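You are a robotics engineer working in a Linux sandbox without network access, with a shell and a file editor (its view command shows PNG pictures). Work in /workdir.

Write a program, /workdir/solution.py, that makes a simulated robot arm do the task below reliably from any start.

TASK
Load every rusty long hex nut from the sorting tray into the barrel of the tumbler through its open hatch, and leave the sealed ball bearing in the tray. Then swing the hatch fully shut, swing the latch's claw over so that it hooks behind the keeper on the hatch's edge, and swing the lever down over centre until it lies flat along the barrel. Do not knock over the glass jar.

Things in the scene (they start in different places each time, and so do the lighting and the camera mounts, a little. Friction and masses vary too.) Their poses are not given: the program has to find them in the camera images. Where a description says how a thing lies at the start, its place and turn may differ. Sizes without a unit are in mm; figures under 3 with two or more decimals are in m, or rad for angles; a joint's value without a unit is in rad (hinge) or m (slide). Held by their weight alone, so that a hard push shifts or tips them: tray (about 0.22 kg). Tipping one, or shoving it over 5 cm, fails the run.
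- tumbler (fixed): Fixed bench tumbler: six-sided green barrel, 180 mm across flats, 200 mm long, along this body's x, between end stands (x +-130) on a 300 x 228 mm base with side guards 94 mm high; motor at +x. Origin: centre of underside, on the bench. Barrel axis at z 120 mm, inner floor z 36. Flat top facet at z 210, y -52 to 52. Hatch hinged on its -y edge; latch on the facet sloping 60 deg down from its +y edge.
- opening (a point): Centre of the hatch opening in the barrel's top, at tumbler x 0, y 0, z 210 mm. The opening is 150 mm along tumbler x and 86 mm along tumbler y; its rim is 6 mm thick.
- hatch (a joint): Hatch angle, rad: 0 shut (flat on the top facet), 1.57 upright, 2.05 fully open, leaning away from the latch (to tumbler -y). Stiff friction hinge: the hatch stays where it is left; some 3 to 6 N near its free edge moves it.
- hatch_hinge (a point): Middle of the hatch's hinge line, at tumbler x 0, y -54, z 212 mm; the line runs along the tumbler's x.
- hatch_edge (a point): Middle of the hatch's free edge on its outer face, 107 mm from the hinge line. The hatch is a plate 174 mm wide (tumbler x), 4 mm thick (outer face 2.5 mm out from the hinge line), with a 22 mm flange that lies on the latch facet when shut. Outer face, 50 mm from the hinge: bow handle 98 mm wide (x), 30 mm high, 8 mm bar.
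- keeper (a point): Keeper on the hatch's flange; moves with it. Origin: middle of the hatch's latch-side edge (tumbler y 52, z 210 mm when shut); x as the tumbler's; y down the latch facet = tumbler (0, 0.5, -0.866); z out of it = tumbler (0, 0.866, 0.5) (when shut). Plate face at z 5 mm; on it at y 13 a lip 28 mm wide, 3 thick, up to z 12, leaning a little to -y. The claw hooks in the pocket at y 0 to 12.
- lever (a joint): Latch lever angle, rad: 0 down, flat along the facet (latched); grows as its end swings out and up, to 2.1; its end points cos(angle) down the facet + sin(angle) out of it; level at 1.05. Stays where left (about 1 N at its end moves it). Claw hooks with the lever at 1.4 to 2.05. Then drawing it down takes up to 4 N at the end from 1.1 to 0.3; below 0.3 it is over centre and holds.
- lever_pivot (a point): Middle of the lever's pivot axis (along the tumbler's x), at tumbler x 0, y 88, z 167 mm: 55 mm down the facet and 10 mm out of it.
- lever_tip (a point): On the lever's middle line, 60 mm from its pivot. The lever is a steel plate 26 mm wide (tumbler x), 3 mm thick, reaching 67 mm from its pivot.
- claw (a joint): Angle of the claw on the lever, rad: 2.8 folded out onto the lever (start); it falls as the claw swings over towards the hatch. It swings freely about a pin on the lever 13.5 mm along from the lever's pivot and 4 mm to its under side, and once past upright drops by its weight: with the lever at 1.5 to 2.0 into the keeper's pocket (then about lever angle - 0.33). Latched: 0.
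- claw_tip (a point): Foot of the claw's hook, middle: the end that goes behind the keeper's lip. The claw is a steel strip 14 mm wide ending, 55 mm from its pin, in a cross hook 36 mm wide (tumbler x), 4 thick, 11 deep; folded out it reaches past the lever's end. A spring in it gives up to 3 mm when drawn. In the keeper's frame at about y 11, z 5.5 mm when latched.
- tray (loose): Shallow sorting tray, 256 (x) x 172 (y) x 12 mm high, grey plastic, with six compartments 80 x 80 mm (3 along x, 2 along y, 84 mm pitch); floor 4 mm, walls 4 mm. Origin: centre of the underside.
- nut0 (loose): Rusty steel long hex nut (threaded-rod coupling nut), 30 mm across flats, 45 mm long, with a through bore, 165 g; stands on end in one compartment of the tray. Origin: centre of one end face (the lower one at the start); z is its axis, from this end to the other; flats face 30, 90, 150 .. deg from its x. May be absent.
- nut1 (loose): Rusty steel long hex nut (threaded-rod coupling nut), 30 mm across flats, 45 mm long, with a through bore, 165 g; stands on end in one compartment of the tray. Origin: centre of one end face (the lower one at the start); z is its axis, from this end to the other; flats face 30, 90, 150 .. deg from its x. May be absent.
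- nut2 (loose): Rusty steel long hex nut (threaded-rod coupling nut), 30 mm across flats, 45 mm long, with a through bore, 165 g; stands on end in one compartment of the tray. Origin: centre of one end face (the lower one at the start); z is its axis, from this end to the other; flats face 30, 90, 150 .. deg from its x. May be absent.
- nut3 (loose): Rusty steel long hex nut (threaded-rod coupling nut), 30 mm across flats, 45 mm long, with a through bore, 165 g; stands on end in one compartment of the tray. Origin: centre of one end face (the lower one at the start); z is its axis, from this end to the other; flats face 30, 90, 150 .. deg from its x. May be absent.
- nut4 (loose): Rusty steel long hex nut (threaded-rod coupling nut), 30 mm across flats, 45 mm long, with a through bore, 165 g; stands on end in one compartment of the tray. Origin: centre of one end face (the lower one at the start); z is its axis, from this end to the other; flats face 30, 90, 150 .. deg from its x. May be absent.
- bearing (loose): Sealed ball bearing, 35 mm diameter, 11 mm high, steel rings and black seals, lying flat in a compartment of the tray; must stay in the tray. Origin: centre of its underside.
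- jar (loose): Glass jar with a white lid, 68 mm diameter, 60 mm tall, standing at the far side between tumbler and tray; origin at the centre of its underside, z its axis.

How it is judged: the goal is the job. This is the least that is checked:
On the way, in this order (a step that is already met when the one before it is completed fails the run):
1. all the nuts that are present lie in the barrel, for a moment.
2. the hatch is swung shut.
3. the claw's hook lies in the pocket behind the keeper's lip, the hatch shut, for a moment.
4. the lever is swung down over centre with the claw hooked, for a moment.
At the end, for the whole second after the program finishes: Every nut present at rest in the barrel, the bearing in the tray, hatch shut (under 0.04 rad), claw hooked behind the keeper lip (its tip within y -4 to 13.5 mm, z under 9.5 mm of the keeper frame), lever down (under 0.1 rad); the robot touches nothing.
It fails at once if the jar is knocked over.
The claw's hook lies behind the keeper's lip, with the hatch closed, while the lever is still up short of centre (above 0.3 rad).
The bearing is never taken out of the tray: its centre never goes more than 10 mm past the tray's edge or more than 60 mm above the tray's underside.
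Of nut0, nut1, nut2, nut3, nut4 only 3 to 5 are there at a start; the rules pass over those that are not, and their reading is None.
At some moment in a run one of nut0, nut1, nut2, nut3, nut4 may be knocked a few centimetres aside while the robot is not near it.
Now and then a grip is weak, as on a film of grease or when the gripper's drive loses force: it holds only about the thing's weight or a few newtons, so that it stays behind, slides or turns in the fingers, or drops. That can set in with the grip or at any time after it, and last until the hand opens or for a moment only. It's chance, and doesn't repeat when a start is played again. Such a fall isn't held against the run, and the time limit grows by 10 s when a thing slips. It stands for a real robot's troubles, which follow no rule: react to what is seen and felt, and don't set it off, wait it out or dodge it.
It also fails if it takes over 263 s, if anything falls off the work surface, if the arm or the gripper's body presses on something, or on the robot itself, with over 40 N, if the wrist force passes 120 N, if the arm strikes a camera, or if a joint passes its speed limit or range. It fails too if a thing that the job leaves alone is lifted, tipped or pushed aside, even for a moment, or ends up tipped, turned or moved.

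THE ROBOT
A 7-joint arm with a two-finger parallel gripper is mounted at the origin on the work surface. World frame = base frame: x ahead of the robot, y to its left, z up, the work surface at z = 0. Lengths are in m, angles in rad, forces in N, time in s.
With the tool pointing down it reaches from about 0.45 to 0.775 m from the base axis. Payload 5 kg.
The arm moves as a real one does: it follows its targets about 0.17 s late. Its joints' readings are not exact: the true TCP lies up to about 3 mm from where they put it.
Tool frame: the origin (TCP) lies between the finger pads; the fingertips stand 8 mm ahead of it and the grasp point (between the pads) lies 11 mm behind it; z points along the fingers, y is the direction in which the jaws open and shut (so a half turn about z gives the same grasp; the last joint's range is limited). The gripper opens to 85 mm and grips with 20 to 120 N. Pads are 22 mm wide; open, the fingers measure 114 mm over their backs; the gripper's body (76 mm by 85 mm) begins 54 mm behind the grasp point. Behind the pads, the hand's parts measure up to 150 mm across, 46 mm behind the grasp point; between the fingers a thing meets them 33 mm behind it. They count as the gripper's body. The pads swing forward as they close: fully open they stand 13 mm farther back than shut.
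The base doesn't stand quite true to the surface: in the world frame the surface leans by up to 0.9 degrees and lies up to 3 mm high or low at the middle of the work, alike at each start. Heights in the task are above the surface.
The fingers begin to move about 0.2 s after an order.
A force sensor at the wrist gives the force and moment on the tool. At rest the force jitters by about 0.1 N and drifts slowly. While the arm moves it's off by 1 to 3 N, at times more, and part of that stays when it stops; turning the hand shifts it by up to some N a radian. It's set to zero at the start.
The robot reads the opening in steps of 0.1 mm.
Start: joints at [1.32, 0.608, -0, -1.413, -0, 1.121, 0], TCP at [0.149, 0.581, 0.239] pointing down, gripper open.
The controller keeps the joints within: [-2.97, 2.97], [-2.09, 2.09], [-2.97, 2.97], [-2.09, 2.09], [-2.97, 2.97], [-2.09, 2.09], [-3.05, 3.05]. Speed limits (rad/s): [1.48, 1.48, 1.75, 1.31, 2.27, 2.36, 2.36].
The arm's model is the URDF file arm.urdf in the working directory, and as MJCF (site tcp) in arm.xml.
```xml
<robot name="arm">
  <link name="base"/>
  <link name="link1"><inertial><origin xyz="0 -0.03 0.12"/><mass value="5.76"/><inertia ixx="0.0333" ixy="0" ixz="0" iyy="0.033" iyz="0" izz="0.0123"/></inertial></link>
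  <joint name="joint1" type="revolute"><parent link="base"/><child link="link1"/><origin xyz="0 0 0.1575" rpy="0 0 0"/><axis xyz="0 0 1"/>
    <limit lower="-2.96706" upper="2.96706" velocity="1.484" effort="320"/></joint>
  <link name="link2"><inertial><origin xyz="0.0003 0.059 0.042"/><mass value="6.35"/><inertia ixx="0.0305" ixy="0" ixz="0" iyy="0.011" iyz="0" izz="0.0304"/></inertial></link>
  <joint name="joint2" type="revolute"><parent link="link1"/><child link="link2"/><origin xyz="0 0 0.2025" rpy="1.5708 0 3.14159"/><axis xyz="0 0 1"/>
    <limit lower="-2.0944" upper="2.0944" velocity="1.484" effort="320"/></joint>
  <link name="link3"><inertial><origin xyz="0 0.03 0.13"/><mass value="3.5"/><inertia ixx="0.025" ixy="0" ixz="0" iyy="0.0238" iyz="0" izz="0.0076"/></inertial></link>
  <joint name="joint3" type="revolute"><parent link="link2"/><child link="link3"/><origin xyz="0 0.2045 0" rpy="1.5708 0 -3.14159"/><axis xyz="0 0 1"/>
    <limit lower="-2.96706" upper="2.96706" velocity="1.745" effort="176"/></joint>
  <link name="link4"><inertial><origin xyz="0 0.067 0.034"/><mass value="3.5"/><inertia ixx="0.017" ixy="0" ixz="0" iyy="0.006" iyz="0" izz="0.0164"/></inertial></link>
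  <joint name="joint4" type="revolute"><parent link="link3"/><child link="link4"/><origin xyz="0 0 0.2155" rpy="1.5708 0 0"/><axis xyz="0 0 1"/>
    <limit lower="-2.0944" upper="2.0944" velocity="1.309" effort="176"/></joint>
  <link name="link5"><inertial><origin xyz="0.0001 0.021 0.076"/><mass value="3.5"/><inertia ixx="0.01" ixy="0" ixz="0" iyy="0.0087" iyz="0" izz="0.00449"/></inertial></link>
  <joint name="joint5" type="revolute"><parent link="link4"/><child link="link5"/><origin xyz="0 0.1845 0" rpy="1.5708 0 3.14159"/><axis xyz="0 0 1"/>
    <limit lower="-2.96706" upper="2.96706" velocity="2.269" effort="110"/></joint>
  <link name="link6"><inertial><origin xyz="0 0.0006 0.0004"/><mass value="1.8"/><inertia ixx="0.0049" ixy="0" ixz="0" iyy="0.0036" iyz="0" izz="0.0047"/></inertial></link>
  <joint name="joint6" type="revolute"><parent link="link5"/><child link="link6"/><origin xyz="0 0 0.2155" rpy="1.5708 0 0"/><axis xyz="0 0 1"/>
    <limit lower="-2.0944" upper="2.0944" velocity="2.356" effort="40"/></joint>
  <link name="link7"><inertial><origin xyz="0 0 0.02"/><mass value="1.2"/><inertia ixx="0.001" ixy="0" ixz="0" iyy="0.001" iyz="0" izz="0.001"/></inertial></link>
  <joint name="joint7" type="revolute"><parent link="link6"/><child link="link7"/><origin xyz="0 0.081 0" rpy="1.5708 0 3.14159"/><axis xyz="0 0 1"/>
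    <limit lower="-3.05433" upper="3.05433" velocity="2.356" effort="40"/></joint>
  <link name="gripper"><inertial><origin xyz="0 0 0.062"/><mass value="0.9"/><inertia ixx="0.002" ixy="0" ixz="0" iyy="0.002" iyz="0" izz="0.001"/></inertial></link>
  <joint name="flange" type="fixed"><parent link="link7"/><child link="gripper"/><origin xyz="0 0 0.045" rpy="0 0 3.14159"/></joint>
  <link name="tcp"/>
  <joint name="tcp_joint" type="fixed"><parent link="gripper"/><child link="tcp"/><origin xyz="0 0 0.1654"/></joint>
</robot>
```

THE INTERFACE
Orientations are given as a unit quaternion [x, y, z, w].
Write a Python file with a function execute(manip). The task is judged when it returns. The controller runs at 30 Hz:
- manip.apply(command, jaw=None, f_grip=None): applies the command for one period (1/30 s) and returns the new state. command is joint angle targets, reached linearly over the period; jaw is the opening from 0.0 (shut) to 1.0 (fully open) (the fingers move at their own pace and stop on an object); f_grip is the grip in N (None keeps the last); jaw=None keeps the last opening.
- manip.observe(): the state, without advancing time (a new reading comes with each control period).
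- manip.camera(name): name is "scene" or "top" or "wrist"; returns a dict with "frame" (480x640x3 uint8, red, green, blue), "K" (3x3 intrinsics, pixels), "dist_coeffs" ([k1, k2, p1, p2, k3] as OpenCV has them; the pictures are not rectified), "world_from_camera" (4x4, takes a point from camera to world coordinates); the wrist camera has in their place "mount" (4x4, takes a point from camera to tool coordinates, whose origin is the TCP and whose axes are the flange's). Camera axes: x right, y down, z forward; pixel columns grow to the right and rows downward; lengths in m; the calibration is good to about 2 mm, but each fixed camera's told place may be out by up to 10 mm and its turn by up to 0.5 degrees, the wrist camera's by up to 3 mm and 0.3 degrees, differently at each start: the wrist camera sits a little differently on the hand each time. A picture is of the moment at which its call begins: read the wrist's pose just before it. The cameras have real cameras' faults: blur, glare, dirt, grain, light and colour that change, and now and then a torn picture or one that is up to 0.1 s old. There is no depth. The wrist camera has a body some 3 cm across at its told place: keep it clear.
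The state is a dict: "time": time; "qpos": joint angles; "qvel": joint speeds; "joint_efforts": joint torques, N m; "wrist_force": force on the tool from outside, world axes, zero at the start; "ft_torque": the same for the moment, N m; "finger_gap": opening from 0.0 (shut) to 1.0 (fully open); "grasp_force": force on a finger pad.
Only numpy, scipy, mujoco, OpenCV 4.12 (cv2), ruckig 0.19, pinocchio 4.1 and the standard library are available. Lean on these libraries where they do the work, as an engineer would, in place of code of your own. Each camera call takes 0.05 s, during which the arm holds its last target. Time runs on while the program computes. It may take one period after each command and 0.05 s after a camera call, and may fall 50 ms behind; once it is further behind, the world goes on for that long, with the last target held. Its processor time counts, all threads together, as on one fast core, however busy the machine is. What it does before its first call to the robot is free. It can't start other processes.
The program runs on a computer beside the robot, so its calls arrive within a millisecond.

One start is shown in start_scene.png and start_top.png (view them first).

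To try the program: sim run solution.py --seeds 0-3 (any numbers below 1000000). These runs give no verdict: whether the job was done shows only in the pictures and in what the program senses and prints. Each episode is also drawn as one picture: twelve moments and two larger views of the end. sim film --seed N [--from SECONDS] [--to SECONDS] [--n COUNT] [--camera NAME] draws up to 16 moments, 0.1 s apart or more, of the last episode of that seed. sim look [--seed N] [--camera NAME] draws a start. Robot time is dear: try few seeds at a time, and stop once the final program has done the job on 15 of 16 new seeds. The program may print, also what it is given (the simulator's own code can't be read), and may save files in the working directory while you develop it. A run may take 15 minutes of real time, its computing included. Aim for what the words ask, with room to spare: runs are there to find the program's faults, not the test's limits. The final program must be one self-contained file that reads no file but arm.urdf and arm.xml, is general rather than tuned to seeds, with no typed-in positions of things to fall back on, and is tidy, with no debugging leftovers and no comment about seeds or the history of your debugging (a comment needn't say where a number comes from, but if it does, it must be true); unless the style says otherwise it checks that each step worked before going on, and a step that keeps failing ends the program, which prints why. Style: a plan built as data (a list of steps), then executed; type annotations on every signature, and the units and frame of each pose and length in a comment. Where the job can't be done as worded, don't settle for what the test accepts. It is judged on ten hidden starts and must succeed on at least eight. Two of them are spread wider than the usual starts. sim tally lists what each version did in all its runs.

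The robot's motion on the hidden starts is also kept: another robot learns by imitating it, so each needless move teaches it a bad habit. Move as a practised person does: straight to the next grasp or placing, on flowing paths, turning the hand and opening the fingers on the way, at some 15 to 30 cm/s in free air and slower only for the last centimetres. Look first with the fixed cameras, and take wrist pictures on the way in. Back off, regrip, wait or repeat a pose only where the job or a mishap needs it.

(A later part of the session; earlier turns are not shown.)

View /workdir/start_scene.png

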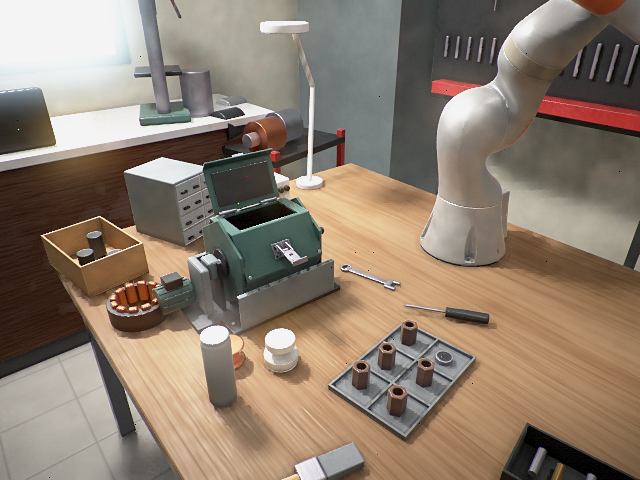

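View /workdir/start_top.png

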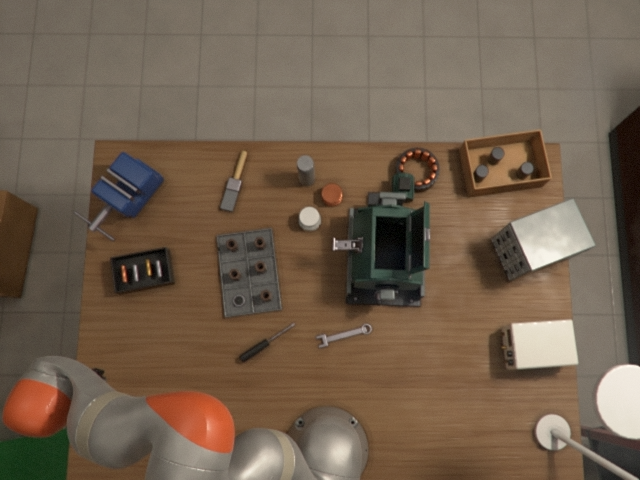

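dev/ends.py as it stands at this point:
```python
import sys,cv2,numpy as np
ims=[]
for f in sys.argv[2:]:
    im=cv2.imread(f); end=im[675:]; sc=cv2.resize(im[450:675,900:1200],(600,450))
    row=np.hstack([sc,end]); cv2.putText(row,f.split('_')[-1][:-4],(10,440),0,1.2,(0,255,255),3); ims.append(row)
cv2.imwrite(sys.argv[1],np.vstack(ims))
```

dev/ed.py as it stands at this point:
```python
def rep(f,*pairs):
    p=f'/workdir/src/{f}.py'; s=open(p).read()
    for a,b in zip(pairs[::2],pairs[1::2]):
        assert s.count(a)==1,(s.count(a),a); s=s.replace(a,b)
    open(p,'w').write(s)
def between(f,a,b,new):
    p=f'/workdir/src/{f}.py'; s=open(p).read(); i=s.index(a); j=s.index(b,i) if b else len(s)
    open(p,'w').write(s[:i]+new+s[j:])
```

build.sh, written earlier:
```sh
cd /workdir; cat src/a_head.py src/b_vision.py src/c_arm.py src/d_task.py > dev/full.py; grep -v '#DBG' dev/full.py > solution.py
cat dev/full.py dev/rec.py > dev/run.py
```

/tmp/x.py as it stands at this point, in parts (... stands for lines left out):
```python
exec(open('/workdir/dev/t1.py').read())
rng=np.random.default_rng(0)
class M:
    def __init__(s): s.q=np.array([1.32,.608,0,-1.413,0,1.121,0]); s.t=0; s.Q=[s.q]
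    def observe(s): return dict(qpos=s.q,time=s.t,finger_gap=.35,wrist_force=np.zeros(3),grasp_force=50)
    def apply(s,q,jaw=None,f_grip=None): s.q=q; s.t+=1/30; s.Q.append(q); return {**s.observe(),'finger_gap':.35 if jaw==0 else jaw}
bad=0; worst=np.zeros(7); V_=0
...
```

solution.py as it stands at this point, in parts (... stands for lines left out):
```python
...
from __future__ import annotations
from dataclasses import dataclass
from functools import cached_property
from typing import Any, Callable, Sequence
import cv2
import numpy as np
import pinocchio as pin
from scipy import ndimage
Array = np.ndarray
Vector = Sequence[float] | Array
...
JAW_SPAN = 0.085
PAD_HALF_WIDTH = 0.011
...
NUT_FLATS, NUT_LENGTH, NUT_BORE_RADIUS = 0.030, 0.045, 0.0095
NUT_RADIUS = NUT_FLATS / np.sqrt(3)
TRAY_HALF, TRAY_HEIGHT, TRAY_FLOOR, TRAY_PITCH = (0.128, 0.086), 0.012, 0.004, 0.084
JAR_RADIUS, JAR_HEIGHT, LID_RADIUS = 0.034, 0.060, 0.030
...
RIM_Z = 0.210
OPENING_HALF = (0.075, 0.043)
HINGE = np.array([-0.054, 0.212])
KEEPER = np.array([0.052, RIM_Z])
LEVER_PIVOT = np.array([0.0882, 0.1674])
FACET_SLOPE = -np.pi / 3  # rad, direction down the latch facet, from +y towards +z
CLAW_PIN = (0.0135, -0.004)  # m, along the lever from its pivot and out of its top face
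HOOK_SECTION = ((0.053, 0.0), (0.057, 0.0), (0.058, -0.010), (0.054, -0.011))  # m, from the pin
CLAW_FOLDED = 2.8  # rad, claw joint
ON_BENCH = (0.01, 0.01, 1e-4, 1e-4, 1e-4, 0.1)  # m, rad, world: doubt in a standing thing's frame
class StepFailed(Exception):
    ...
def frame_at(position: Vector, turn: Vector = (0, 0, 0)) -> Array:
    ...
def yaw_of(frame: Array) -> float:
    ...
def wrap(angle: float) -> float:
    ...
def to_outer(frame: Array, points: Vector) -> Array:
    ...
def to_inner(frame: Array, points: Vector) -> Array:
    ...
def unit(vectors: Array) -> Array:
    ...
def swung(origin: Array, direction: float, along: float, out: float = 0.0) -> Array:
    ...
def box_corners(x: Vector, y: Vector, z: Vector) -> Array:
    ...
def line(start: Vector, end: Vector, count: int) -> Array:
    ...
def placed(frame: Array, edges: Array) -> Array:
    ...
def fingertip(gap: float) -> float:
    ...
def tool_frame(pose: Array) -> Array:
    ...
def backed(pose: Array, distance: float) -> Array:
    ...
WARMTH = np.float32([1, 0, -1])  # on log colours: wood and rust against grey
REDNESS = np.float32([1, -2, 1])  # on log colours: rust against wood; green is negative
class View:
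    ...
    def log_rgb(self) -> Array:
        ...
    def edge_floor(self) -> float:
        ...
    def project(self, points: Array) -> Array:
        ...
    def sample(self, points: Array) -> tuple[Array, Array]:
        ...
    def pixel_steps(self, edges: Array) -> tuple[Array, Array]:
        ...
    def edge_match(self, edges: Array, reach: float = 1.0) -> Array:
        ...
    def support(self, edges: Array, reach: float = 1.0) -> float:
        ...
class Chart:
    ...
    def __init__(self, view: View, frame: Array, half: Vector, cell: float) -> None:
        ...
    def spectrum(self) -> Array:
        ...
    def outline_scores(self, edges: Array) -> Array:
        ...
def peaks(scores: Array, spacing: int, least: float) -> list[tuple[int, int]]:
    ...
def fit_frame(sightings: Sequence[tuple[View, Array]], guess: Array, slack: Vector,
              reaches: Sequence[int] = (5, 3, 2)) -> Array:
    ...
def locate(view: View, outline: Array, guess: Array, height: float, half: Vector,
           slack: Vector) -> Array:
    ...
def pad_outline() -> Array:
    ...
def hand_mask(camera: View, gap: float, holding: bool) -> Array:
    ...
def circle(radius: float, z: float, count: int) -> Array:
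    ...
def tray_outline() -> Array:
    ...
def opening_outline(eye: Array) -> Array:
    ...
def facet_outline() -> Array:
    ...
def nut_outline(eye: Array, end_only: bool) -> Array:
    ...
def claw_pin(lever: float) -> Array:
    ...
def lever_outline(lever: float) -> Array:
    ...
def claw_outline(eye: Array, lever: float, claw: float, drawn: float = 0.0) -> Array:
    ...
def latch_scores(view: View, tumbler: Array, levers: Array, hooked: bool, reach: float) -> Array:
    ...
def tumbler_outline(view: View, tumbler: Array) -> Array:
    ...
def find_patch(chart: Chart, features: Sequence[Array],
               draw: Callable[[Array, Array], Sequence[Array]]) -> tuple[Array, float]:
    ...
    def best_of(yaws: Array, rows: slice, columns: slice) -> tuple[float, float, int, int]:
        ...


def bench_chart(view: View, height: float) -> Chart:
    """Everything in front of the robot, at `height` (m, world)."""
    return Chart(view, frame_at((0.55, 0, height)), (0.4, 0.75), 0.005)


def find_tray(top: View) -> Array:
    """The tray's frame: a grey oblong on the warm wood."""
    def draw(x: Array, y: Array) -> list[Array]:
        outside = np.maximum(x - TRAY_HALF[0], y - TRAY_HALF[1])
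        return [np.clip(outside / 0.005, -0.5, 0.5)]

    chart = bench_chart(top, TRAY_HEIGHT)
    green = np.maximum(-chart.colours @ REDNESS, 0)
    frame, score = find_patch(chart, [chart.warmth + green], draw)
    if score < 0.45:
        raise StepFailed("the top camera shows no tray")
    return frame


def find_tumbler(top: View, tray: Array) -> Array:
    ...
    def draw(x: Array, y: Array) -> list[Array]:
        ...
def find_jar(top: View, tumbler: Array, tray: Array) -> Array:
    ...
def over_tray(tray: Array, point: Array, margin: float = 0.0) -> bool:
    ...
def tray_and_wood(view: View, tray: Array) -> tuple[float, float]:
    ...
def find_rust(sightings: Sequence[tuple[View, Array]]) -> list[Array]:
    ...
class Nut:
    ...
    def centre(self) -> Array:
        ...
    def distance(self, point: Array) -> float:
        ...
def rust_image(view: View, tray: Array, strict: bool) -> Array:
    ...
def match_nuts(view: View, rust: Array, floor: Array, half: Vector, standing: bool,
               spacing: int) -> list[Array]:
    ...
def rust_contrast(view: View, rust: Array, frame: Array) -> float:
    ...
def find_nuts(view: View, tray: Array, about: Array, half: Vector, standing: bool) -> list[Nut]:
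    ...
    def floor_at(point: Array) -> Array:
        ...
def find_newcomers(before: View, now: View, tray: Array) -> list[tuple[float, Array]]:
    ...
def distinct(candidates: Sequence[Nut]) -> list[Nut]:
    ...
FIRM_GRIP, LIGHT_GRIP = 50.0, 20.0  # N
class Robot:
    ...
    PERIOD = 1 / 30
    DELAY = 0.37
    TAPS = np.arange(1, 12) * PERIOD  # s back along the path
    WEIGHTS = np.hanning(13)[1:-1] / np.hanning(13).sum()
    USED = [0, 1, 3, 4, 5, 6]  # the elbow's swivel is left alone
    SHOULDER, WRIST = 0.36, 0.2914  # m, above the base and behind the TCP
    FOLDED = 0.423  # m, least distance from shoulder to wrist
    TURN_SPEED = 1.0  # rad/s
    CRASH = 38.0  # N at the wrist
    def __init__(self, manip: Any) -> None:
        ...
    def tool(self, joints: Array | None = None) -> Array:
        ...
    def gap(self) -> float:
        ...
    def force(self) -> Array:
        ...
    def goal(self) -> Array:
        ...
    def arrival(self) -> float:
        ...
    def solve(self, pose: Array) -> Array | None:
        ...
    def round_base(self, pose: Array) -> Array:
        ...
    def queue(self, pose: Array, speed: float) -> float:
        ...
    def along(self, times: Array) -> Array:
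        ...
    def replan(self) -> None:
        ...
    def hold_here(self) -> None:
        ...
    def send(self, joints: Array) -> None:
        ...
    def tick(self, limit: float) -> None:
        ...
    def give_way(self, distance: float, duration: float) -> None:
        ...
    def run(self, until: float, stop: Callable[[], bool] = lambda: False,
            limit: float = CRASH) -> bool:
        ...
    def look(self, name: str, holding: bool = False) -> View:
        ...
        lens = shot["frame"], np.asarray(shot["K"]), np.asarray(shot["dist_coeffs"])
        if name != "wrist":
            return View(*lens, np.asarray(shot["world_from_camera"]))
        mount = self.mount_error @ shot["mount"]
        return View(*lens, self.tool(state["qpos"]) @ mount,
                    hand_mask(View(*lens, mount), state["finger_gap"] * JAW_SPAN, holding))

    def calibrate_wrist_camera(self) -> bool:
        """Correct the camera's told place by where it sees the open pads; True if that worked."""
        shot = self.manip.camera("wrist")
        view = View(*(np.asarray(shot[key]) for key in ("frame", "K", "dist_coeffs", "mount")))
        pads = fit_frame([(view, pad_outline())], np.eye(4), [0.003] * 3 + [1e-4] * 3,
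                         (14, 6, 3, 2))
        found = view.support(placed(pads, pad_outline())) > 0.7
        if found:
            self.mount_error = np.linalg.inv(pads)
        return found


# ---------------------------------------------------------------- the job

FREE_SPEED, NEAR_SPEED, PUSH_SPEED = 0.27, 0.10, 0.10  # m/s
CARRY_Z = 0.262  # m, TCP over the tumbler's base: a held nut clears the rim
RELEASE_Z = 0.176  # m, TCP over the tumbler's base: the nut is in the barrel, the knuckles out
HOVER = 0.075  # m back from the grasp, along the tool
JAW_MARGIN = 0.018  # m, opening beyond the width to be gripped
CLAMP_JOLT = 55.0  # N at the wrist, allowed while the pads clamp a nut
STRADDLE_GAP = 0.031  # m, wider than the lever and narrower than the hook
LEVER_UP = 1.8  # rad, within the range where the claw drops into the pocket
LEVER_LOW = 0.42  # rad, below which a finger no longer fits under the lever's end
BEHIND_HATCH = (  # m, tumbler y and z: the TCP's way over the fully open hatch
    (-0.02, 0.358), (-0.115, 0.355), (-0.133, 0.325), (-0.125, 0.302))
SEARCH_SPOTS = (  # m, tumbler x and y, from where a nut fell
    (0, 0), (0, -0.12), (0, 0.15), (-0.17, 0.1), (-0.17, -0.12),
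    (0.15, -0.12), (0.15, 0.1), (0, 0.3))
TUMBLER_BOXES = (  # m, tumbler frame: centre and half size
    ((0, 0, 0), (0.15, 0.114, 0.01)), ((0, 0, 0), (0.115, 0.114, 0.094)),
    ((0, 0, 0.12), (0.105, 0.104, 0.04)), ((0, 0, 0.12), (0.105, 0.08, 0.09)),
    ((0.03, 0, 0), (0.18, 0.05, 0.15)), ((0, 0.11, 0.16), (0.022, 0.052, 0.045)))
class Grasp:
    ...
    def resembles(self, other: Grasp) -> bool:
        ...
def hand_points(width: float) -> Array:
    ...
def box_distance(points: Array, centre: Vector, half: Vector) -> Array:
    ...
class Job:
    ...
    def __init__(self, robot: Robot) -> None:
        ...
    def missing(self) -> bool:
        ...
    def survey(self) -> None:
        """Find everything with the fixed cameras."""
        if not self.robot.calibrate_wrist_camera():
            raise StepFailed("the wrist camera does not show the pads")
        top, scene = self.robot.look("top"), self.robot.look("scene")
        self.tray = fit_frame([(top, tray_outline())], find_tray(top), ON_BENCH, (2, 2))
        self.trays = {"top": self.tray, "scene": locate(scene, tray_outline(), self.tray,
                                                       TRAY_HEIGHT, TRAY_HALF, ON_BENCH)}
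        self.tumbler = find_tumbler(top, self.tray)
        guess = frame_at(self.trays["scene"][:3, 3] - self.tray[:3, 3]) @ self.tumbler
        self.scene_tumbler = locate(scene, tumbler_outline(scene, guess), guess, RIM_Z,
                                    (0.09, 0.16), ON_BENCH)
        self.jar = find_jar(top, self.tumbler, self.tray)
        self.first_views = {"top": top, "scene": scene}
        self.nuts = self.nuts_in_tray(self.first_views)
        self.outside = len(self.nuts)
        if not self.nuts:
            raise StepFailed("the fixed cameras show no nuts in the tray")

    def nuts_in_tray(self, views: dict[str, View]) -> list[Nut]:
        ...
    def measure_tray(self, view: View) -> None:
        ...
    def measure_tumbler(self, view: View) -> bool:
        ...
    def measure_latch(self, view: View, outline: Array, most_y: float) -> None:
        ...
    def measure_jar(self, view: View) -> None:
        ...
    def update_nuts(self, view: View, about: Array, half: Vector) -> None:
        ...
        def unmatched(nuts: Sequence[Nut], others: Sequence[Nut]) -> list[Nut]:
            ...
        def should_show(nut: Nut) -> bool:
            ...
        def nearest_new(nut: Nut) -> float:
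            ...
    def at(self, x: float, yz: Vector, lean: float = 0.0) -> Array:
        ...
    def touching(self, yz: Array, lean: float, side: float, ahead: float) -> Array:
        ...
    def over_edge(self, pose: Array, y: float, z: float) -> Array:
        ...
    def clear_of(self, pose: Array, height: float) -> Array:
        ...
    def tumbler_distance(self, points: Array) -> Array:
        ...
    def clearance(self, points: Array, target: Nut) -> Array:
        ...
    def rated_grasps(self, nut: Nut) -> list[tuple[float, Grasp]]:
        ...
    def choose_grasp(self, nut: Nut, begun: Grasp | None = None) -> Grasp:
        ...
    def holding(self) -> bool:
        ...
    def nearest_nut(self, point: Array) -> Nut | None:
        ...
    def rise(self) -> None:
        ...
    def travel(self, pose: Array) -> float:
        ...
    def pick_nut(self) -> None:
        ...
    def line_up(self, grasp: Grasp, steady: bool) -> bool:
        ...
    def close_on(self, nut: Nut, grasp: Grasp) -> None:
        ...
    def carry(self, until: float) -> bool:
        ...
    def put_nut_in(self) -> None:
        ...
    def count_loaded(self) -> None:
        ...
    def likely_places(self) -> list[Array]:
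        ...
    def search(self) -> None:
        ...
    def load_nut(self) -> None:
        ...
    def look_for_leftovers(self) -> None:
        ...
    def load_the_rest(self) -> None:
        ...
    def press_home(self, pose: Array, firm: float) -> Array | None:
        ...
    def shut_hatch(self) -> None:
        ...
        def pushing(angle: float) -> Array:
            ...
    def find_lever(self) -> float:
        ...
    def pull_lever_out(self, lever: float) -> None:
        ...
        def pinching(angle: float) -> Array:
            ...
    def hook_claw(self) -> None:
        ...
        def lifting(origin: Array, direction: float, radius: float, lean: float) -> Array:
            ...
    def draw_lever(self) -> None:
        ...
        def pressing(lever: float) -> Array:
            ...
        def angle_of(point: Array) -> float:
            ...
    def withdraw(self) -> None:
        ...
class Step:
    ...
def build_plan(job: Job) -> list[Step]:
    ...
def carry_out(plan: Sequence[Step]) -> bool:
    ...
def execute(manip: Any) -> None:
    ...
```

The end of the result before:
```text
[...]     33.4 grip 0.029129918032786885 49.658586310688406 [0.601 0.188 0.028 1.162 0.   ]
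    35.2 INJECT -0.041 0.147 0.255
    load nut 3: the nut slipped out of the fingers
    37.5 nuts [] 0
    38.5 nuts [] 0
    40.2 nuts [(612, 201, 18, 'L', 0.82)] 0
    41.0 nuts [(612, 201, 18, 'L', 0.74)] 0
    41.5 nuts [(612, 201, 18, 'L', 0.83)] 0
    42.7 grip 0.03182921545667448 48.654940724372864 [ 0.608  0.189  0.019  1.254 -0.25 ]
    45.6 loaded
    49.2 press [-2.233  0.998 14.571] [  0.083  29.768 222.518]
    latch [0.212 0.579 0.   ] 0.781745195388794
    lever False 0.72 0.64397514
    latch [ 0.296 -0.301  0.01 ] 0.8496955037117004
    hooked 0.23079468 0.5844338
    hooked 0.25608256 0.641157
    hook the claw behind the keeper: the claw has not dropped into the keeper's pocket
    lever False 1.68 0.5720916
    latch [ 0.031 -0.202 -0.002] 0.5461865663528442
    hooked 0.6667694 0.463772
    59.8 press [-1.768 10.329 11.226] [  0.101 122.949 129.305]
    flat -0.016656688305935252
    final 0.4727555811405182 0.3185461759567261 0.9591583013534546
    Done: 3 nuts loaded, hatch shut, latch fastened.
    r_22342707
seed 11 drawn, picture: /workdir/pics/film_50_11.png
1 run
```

```bash
cd /workdir && awk 'length>100' solution.py; python - <<'E'
import ast,re
s=open('solution.py').read(); t=ast.parse(s)
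for n in ast.walk(t):
    if isinstance(n,ast.FunctionDef):
        if n.returns is None or any(a.annotation is None and a.arg!='self' for a in n.args.args): print('annot',n.name)
names={n.name for n in ast.walk(t) if isinstance(n,(ast.FunctionDef,ast.ClassDef))}|{n.id for n in ast.walk(t) if isinstance(n,ast.Name) and isinstance(n.ctx,ast.Store)}|{n.attr for n in ast.walk(t) if isinstance(n,ast.Attribute) and isinstance(n.ctx,ast.Store)}
print([n for n in names if len(re.findall(r'\b'+n+r'\b',s))<2])
E
md5sum solution.py; sim run solution.py --seeds 300-303 2>&1 | cut -c1-220; python dev/ends.py /tmp/a.png $(ls -t pics/film_*_30[0-3].png | head -4 | sort)
```

View /tmp/a.png

```text
['execute']
3d00974c4af44786912ac358a38120c4  solution.py
seed 300: ran (40.91 s, 0.16 s of it while the program computed)
  peaks (forces smoothed over 0.04 s; joint_speed as a share of its limit): {'wrist_N': 21.09, 'joint_speed': 0.47}
  printed:
    Done: 4 nuts loaded, hatch shut, latch fastened.
seed 301: ran (42.86 s, 0.09 s of it while the program computed)
  peaks (forces smoothed over 0.04 s; joint_speed as a share of its limit): {'wrist_N': 23.55, 'joint_speed': 0.58}
  printed:
    Done: 4 nuts loaded, hatch shut, latch fastened.
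seed 302: ran (47.33 s, 0.11 s of it while the program computed)
  peaks (forces smoothed over 0.04 s; joint_speed as a share of its limit): {'wrist_N': 20.23, 'joint_speed': 0.48}
  printed:
    Done: 5 nuts loaded, hatch shut, latch fastened.
seed 303: ran (35.03 s, 0.09 s of it while the program computed)
  peaks (forces smoothed over 0.04 s; joint_speed as a share of its limit): {'wrist_N': 19.42, 'joint_speed': 0.47}
  printed:
    Done: 3 nuts loaded, hatch shut, latch fastened.
seed 300 drawn, picture: /workdir/pics/film_54_300.png
seed 301 drawn, picture: /workdir/pics/film_54_301.png
seed 302 drawn, picture: /workdir/pics/film_54_302.png
seed 303 drawn, picture: /workdir/pics/film_54_303.png
4 run
```

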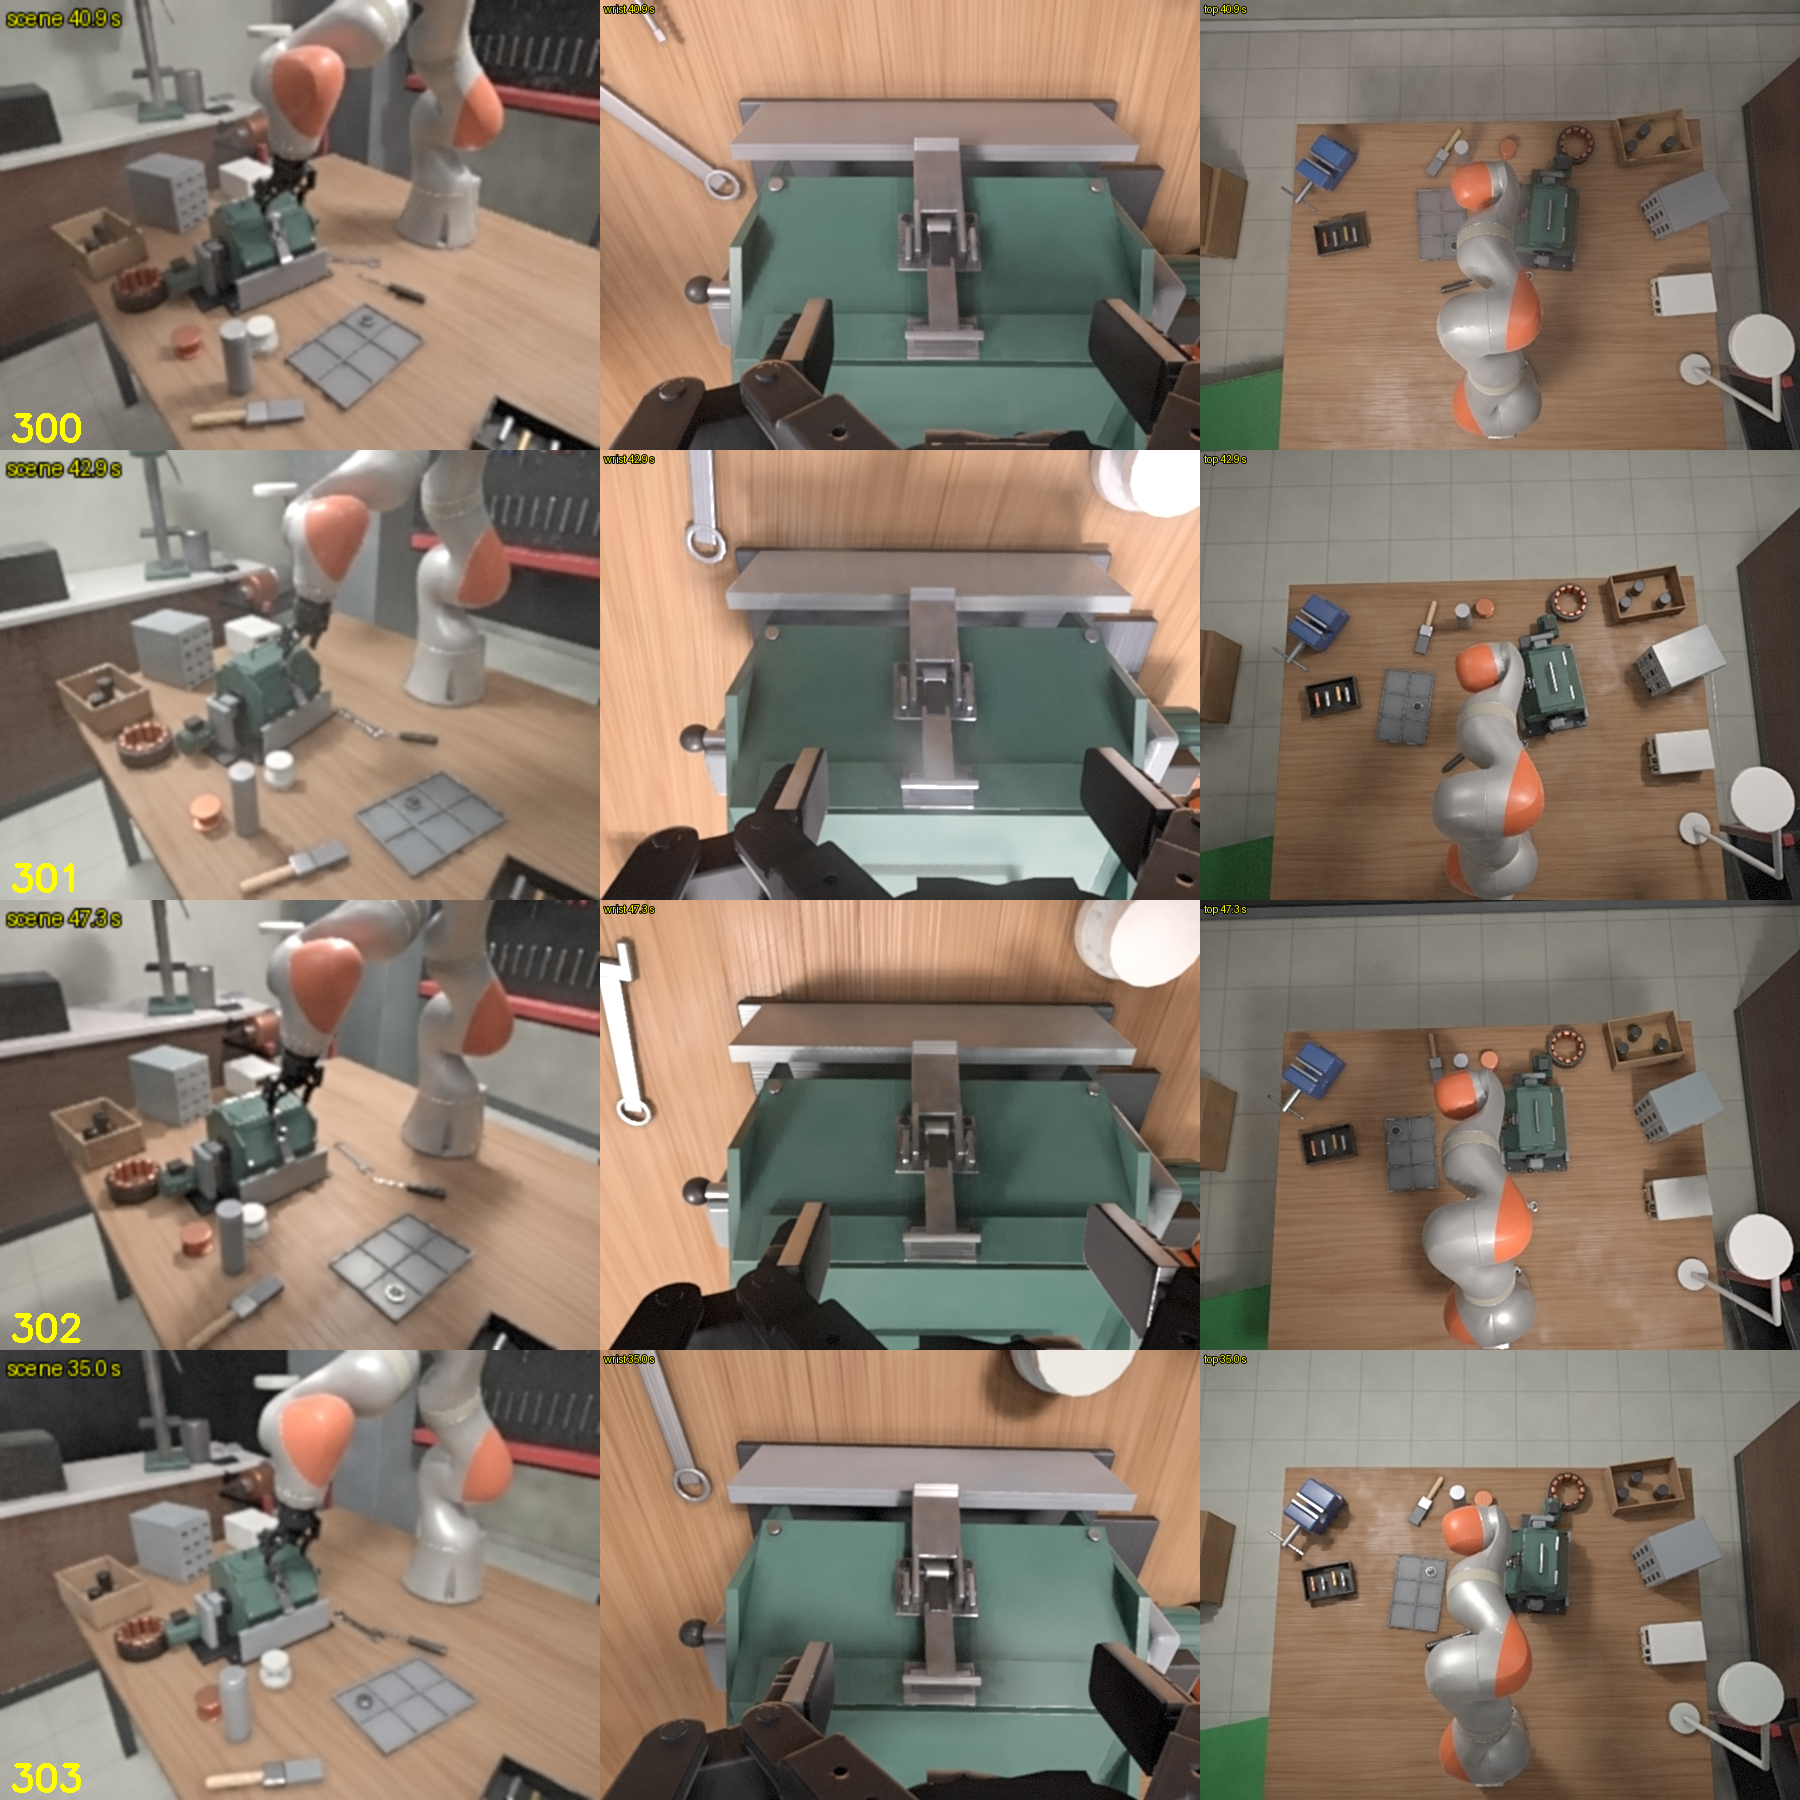

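```bash
cd /workdir && sim run solution.py --seeds 304-307 2>&1 | cut -c1-220; python dev/ends.py /tmp/a.png $(ls -t pics/film_*_30[4-7].png | head -4 | sort)
```

View /tmp/a.png

```text
seed 304: ran (47.07 s, 0.15 s of it while the program computed)
  peaks (forces smoothed over 0.04 s; joint_speed as a share of its limit): {'wrist_N': 24.22, 'joint_speed': 0.47}
  printed:
    Done: 5 nuts loaded, hatch shut, latch fastened.
seed 305: ran (42.08 s, 0.21 s of it while the program computed)
  peaks (forces smoothed over 0.04 s; joint_speed as a share of its limit): {'wrist_N': 21.18, 'joint_speed': 0.49}
  printed:
    Done: 4 nuts loaded, hatch shut, latch fastened.
seed 306: ran (40.83 s, 0.38 s of it while the program computed)
  peaks (forces smoothed over 0.04 s; joint_speed as a share of its limit): {'wrist_N': 23.57, 'joint_speed': 0.51}
  printed:
    Done: 4 nuts loaded, hatch shut, latch fastened.
seed 307: ran (1.5 s)
  peaks (forces smoothed over 0.04 s; joint_speed as a share of its limit): {'wrist_N': 0.02, 'joint_speed': 0.0}
  printed:
    survey the bench: the wrist camera does not show the pads
    survey the bench: the wrist camera does not show the pads
    survey the bench: the wrist camera does not show the pads
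    survey the bench: the wrist camera does not show the pads
    Stopped: could not survey the bench in 4 tries.
seed 304 drawn, picture: /workdir/pics/film_58_304.png
seed 305 drawn, picture: /workdir/pics/film_58_305.png
seed 306 drawn, picture: /workdir/pics/film_58_306.png
4 run
```

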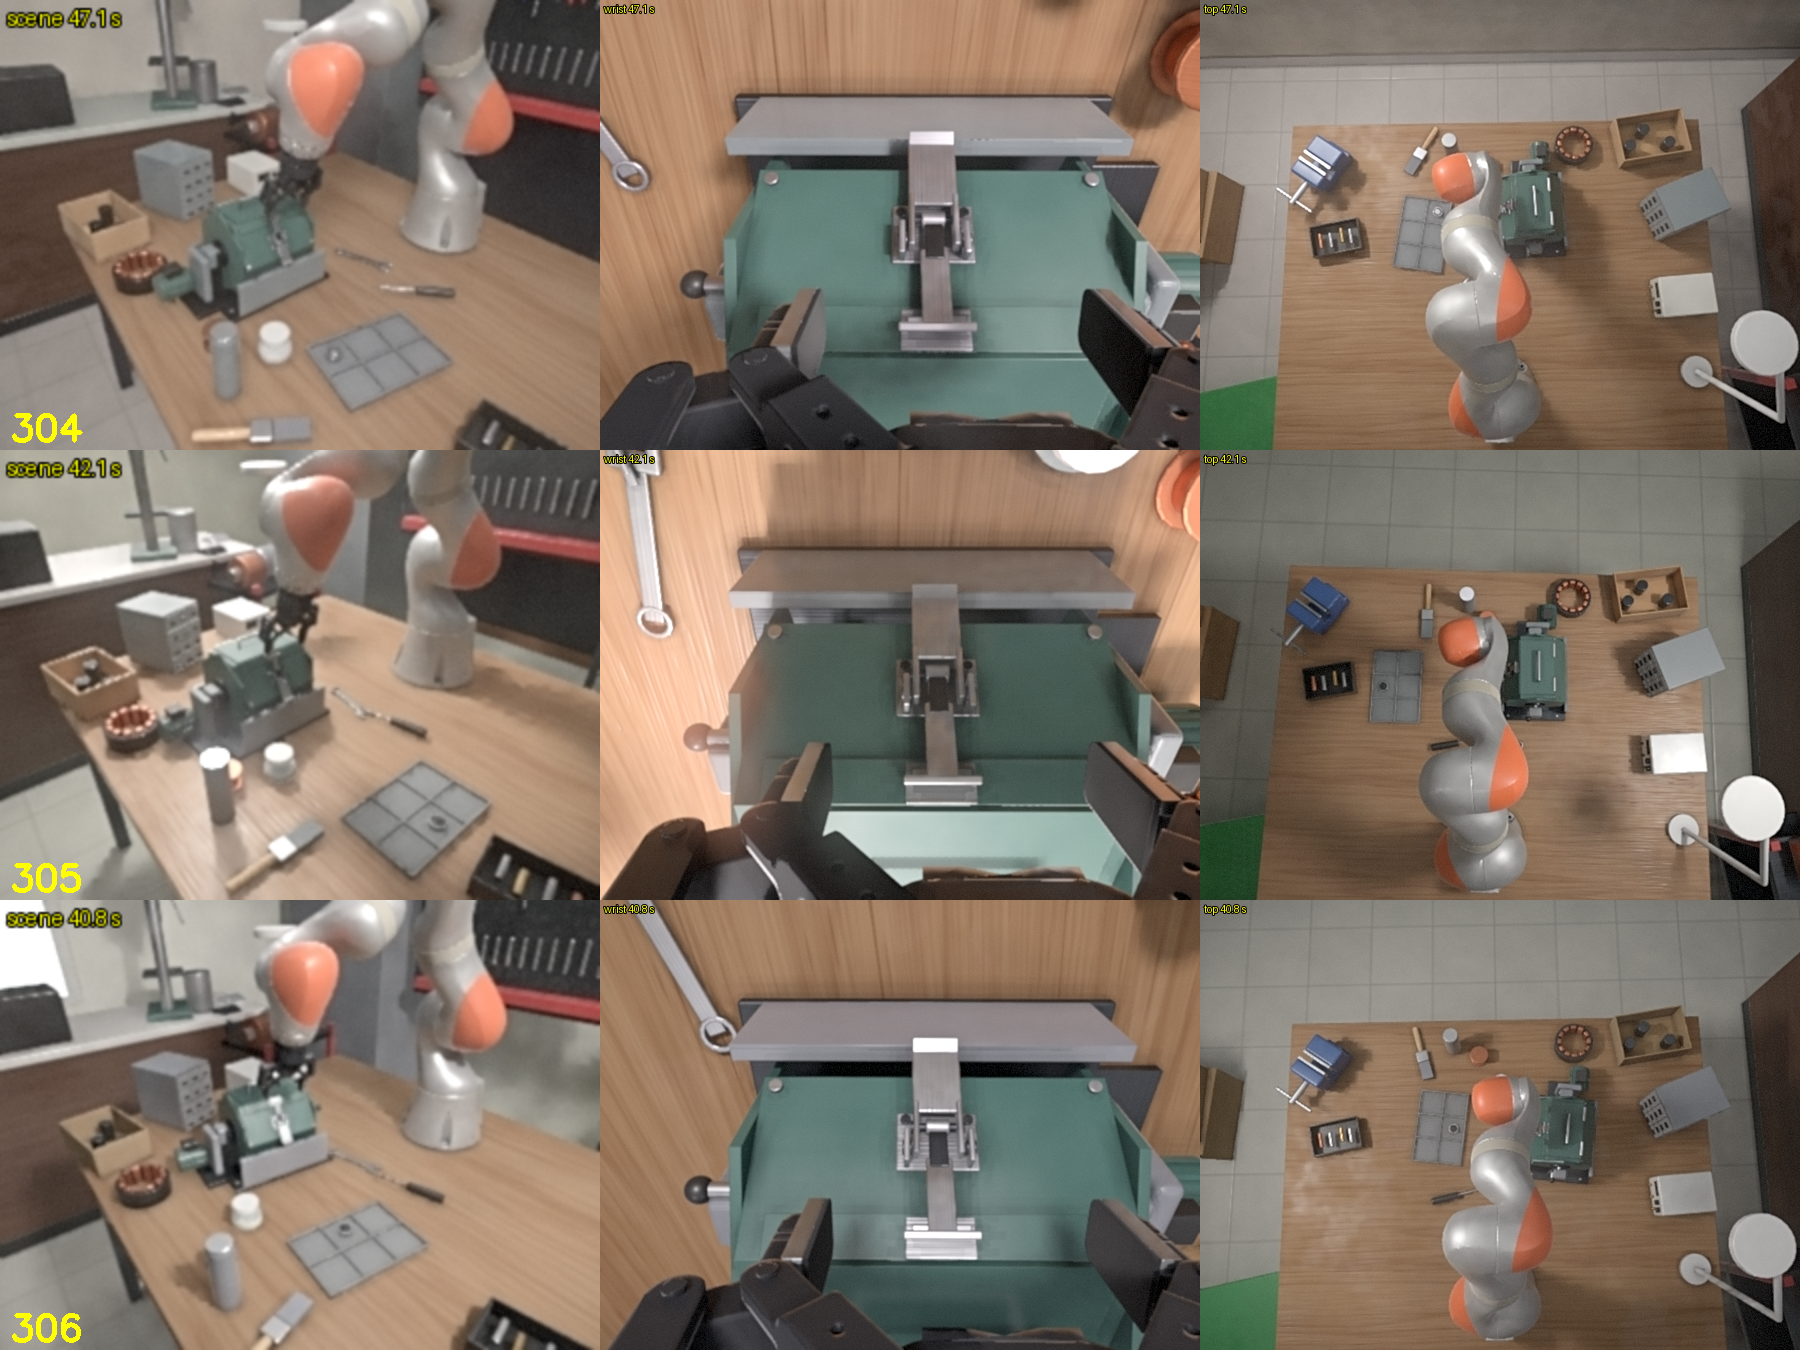

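```bash
cd /workdir && cat dev/p2.py; sim run dev/p2.py --seeds 307 | tail -5; cat > /tmp/x.py <<'E'
exec(open('/workdir/dev/t1.py').read())
ims=[]
fs=sorted(glob.glob('data/s_*')+glob.glob('data/r_*'),key=os.path.getmtime)
for f in fs:
    d=pickle.load(open(f,'rb')); P=d[0] if isinstance(d,tuple) else d
    c=[p for p in P if p['name']=='wrist'][0]; v=View(c['frame'],c['K'],c['dist_coeffs'],c['mount'])
    pads = fit_frame([(v, pad_outline())], np.eye(4), [0.003] * 3 + [1e-4] * 3,(14, 6, 3, 2))
    print(f,(pads[:3,3]*1000).round(1),round(v.support(placed(pads,pad_outline())),2))
im=big(c,2); dots(im,v,pad_outline(),(255,0,0),2); dots(im,v,placed(pads,pad_outline()),(0,0,255),2); cv2.imwrite('/tmp/a.png',im)
E
python /tmp/x.py
```

View /tmp/a.png

```text
import sys; sys.path.insert(0,'/workdir/dev')
from lib0 import *
import os,glob
def execute(m):
    r=R(m); r.pic('start',('top','scene','wrist','top','scene','wrist'))
    print([round(p['st']['time'],3) for p in r.pics])
    r.save('s_%d'%(time.time()*1000%1e9))
seed 307: ran (1.6 s)
  peaks (forces smoothed over 0.04 s; joint_speed as a share of its limit): {'wrist_N': 0.02, 'joint_speed': 0.0}
  printed:
    [0.0, 0.05, 0.1, 0.15, 0.2, 0.25]
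1 run
data/s_218278371.pkl [ 0.4  0.  -0.5] 0.96
data/s_218278540.pkl [ 0.8 -0.2  3.1] 0.91
data/s_218278979.pkl [2.3 0.5 2. ] 0.97
data/s_218278992.pkl [-2.   0.4  0.8] 0.93
data/s_218300554.pkl [ 0.1  0.8 -1.4] 0.92
data/s_218302180.pkl [ 0.3  1.1 -0.2] 0.96
data/s_218302560.pkl [ 0.4 -0.9 -0.2] 0.96
data/s_218305228.pkl [-0.5 -1.1 -0.1] 0.97
data/s_218317764.pkl [-1.4 -2.   1.6] 0.97
data/s_218323634.pkl [ 1.2 -0.3 -1.3] 0.97
data/s_218323955.pkl [-2.2  0.6  1.5] 0.93
data/s_218324610.pkl [ 0.3  1.6 -1. ] 0.88
data/s_218331778.pkl [-1.2  0.6  0.2] 0.95
data/s_218337765.pkl [ 0.9 -2.7 -1.4] 0.95
data/r_21916284.pkl [-1.3  0.8  0.2] 0.95
data/r_21929885.pkl [-1.3  0.8  0.2] 0.95
data/r_21953811.pkl [-1.  -2.1 -0. ] 0.97
data/r_21971554.pkl [-1.  -2.1 -0. ] 0.97
data/r_21976236.pkl [-1.9  0.4  0.8] 0.93
data/r_21990026.pkl [-1.  -2.1 -0. ] 0.97
data/r_22008074.pkl [2.3 0.5 2. ] 0.97
data/r_22008566.pkl [ 0.1  0.8 -1.4] 0.93
data/r_22010605.pkl [ 0.4  0.  -0.5] 0.96
data/r_22011061.pkl [ 0.8 -0.2  3.1] 0.9
data/r_22035643.pkl [-0.5 -1.1 -0.1] 0.97
data/r_22044220.pkl [ 0.4 -0.9 -0.2] 0.96
data/r_22077293.pkl [ 0.3  1.1 -0.2] 0.96
data/r_22117224.pkl [-0.5 -1.1 -0.1] 0.97
data/r_22130325.pkl [ 0.3  1.1 -0.2] 0.96
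data/r_22160310.pkl [-1.4 -2.   1.6] 0.97
data/r_22170556.pkl [-2.2  0.6  1.5] 0.93
data/r_22189723.pkl [-1.9  0.4  0.8] 0.93
data/r_22241231.pkl [-2.2  0.6  1.5] 0.93
data/r_22243495.pkl [-1.4 -2.   1.6] 0.97
data/r_22342707.pkl [-2.2  0.6  1.5] 0.93
data/s_223800433.pkl [ 5.  -0.6 -5.4] 0.52
```

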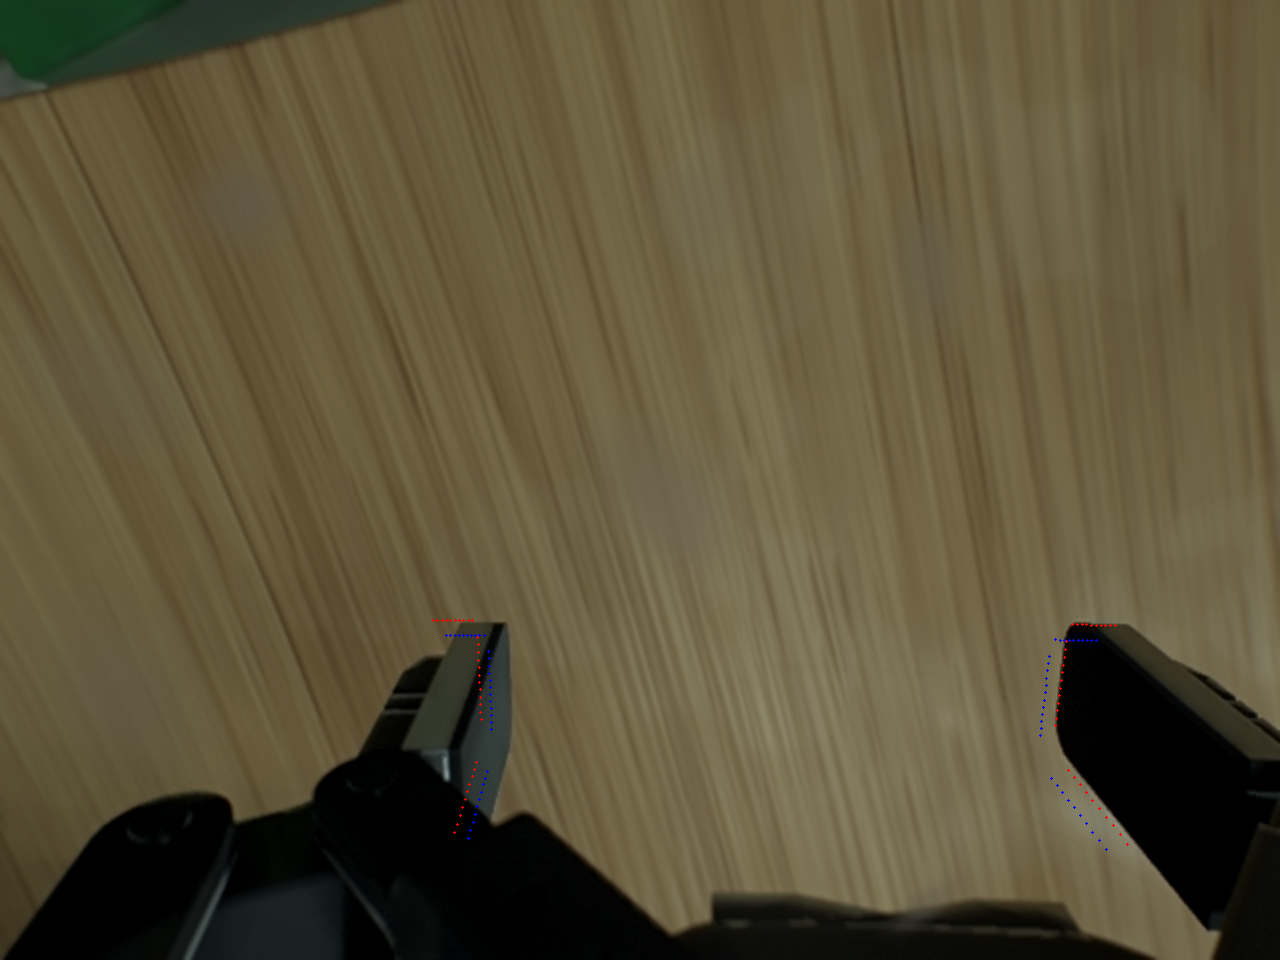

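```bash
cd /workdir && python - <<'E'
import sys; sys.path.insert(0,'dev')
from ed import *
between('c_arm','    def calibrate_wrist_camera(',None,'''    def calibrate_wrist_camera(self) -> bool:
        """Correct the camera's told place by where it sees the open pads; True if that worked."""
        shot = self.manip.camera("wrist")
        view = View(*(np.asarray(shot[key]) for key in ("frame", "K", "dist_coeffs", "mount")))
        pads = find_pads(view)
        if pads is not None:
            self.mount_error = np.linalg.inv(pads)
        return pads is not None


''')
rep('b_vision','''def find_tray(top''','''def find_pads(camera: View) -> Array | None:
    """The open pads' frame, in the tool frame as the wrist camera has it; None if unclear."""
    outline, steps = pad_outline(), np.linspace(-0.0036, 0.0036, 9)
    shifts = box_corners(steps, steps, steps[1::3])
    shifted = (outline + np.c_[shifts, 0 * shifts][:, None]).reshape(-1, 6)
    scores = np.nan_to_num(camera.edge_match(shifted, 1.5)).reshape(len(shifts), -1).mean(1)
    fits = [fit_frame([(camera, outline)], frame_at(shift), [0.003] * 3 + [1e-4] * 3, (3, 2))
            for shift in shifts[np.argsort(-scores)[:4]]]
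    pads = max(fits, key=lambda frame: camera.support(placed(frame, outline)))
    return pads if camera.support(placed(pads, outline)) > 0.65 else None


def find_tray(top''')
rep('d_task','''        if not self.robot.calibrate_wrist_camera():
            raise StepFailed("the wrist camera does not show the pads")
''','''        if not any(self.robot.calibrate_wrist_camera() for _ in range(3)):
            print("The pads do not show clearly, so the wrist camera's told place is used.")
''')
E
sh dev/build.sh; cat > /tmp/x.py <<'E'
exec(open('/workdir/dev/t1.py').read())
rng=np.random.default_rng(0)
for f in sorted(glob.glob('data/s_*'),key=os.path.getmtime):
    d=pickle.load(open(f,'rb')); P=d[0] if isinstance(d,tuple) else d
    c=[p for p in P if p['name']=='wrist'][0]; v=View(c['frame'],c['K'],c['dist_coeffs'],c['mount'])
    t=time.process_time(); pads=find_pads(v); t=time.process_time()-t
    true=np.linalg.inv(pads)@c['mount']; err=[]
    for k in range(40):
        e=unit(rng.normal(size=3))*rng.uniform(.002,.004); p=find_pads(View(c['frame'],c['K'],c['dist_coeffs'],frame_at(e)@true))
        err.append(9e-3 if p is None else np.linalg.norm(p[:3,3]-e))
    print(f,(pads[:3,3]*1000).round(1),round(v.support(placed(pads,pad_outline())),2),round(t,3),'worst',round(max(err)*1000,2))
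im=big(c,2); dots(im,v,placed(pads,pad_outline()),(0,0,255),2); cv2.imwrite('/tmp/a.png',im[560:900])
E
python /tmp/x.py
```

View /tmp/a.png

```text
data/s_218278371.pkl [ 0.5  0.  -0.5] 0.96 0.045 worst 0.58
data/s_218278540.pkl [ 0.9 -0.1  3.1] 0.93 0.052 worst 0.98
data/s_218278979.pkl [2.4 0.5 1.9] 0.97 0.042 worst 0.12
data/s_218278992.pkl [-1.9  0.4  0.7] 0.93 0.031 worst 0.18
data/s_218300554.pkl [ 0.1  0.8 -1.4] 0.93 0.049 worst 1.11
data/s_218302180.pkl [ 0.3  1.1 -0.2] 0.96 0.039 worst 0.15
data/s_218302560.pkl [ 0.6 -0.8 -1. ] 0.97 0.038 worst 1.0
data/s_218305228.pkl [-0.4 -1.1 -0.2] 0.97 0.055 worst 0.29
data/s_218317764.pkl [-1.3 -2.   1.6] 0.98 0.052 worst 1.05
data/s_218323634.pkl [ 1.3 -0.3 -1.4] 0.97 0.044 worst 1.05
data/s_218323955.pkl [-2.2  0.6  1.4] 0.94 0.053 worst 1.14
data/s_218324610.pkl [ 0.5  1.5 -1.2] 0.88 0.055 worst 0.16
data/s_218331778.pkl [-0.9  0.7 -0.3] 0.95 0.051 worst 0.54
data/s_218337765.pkl [ 1.  -2.7 -1.5] 0.95 0.051 worst 0.6
data/s_223800433.pkl [1.9 2.9 1.5] 0.94 0.053 worst 0.86
```

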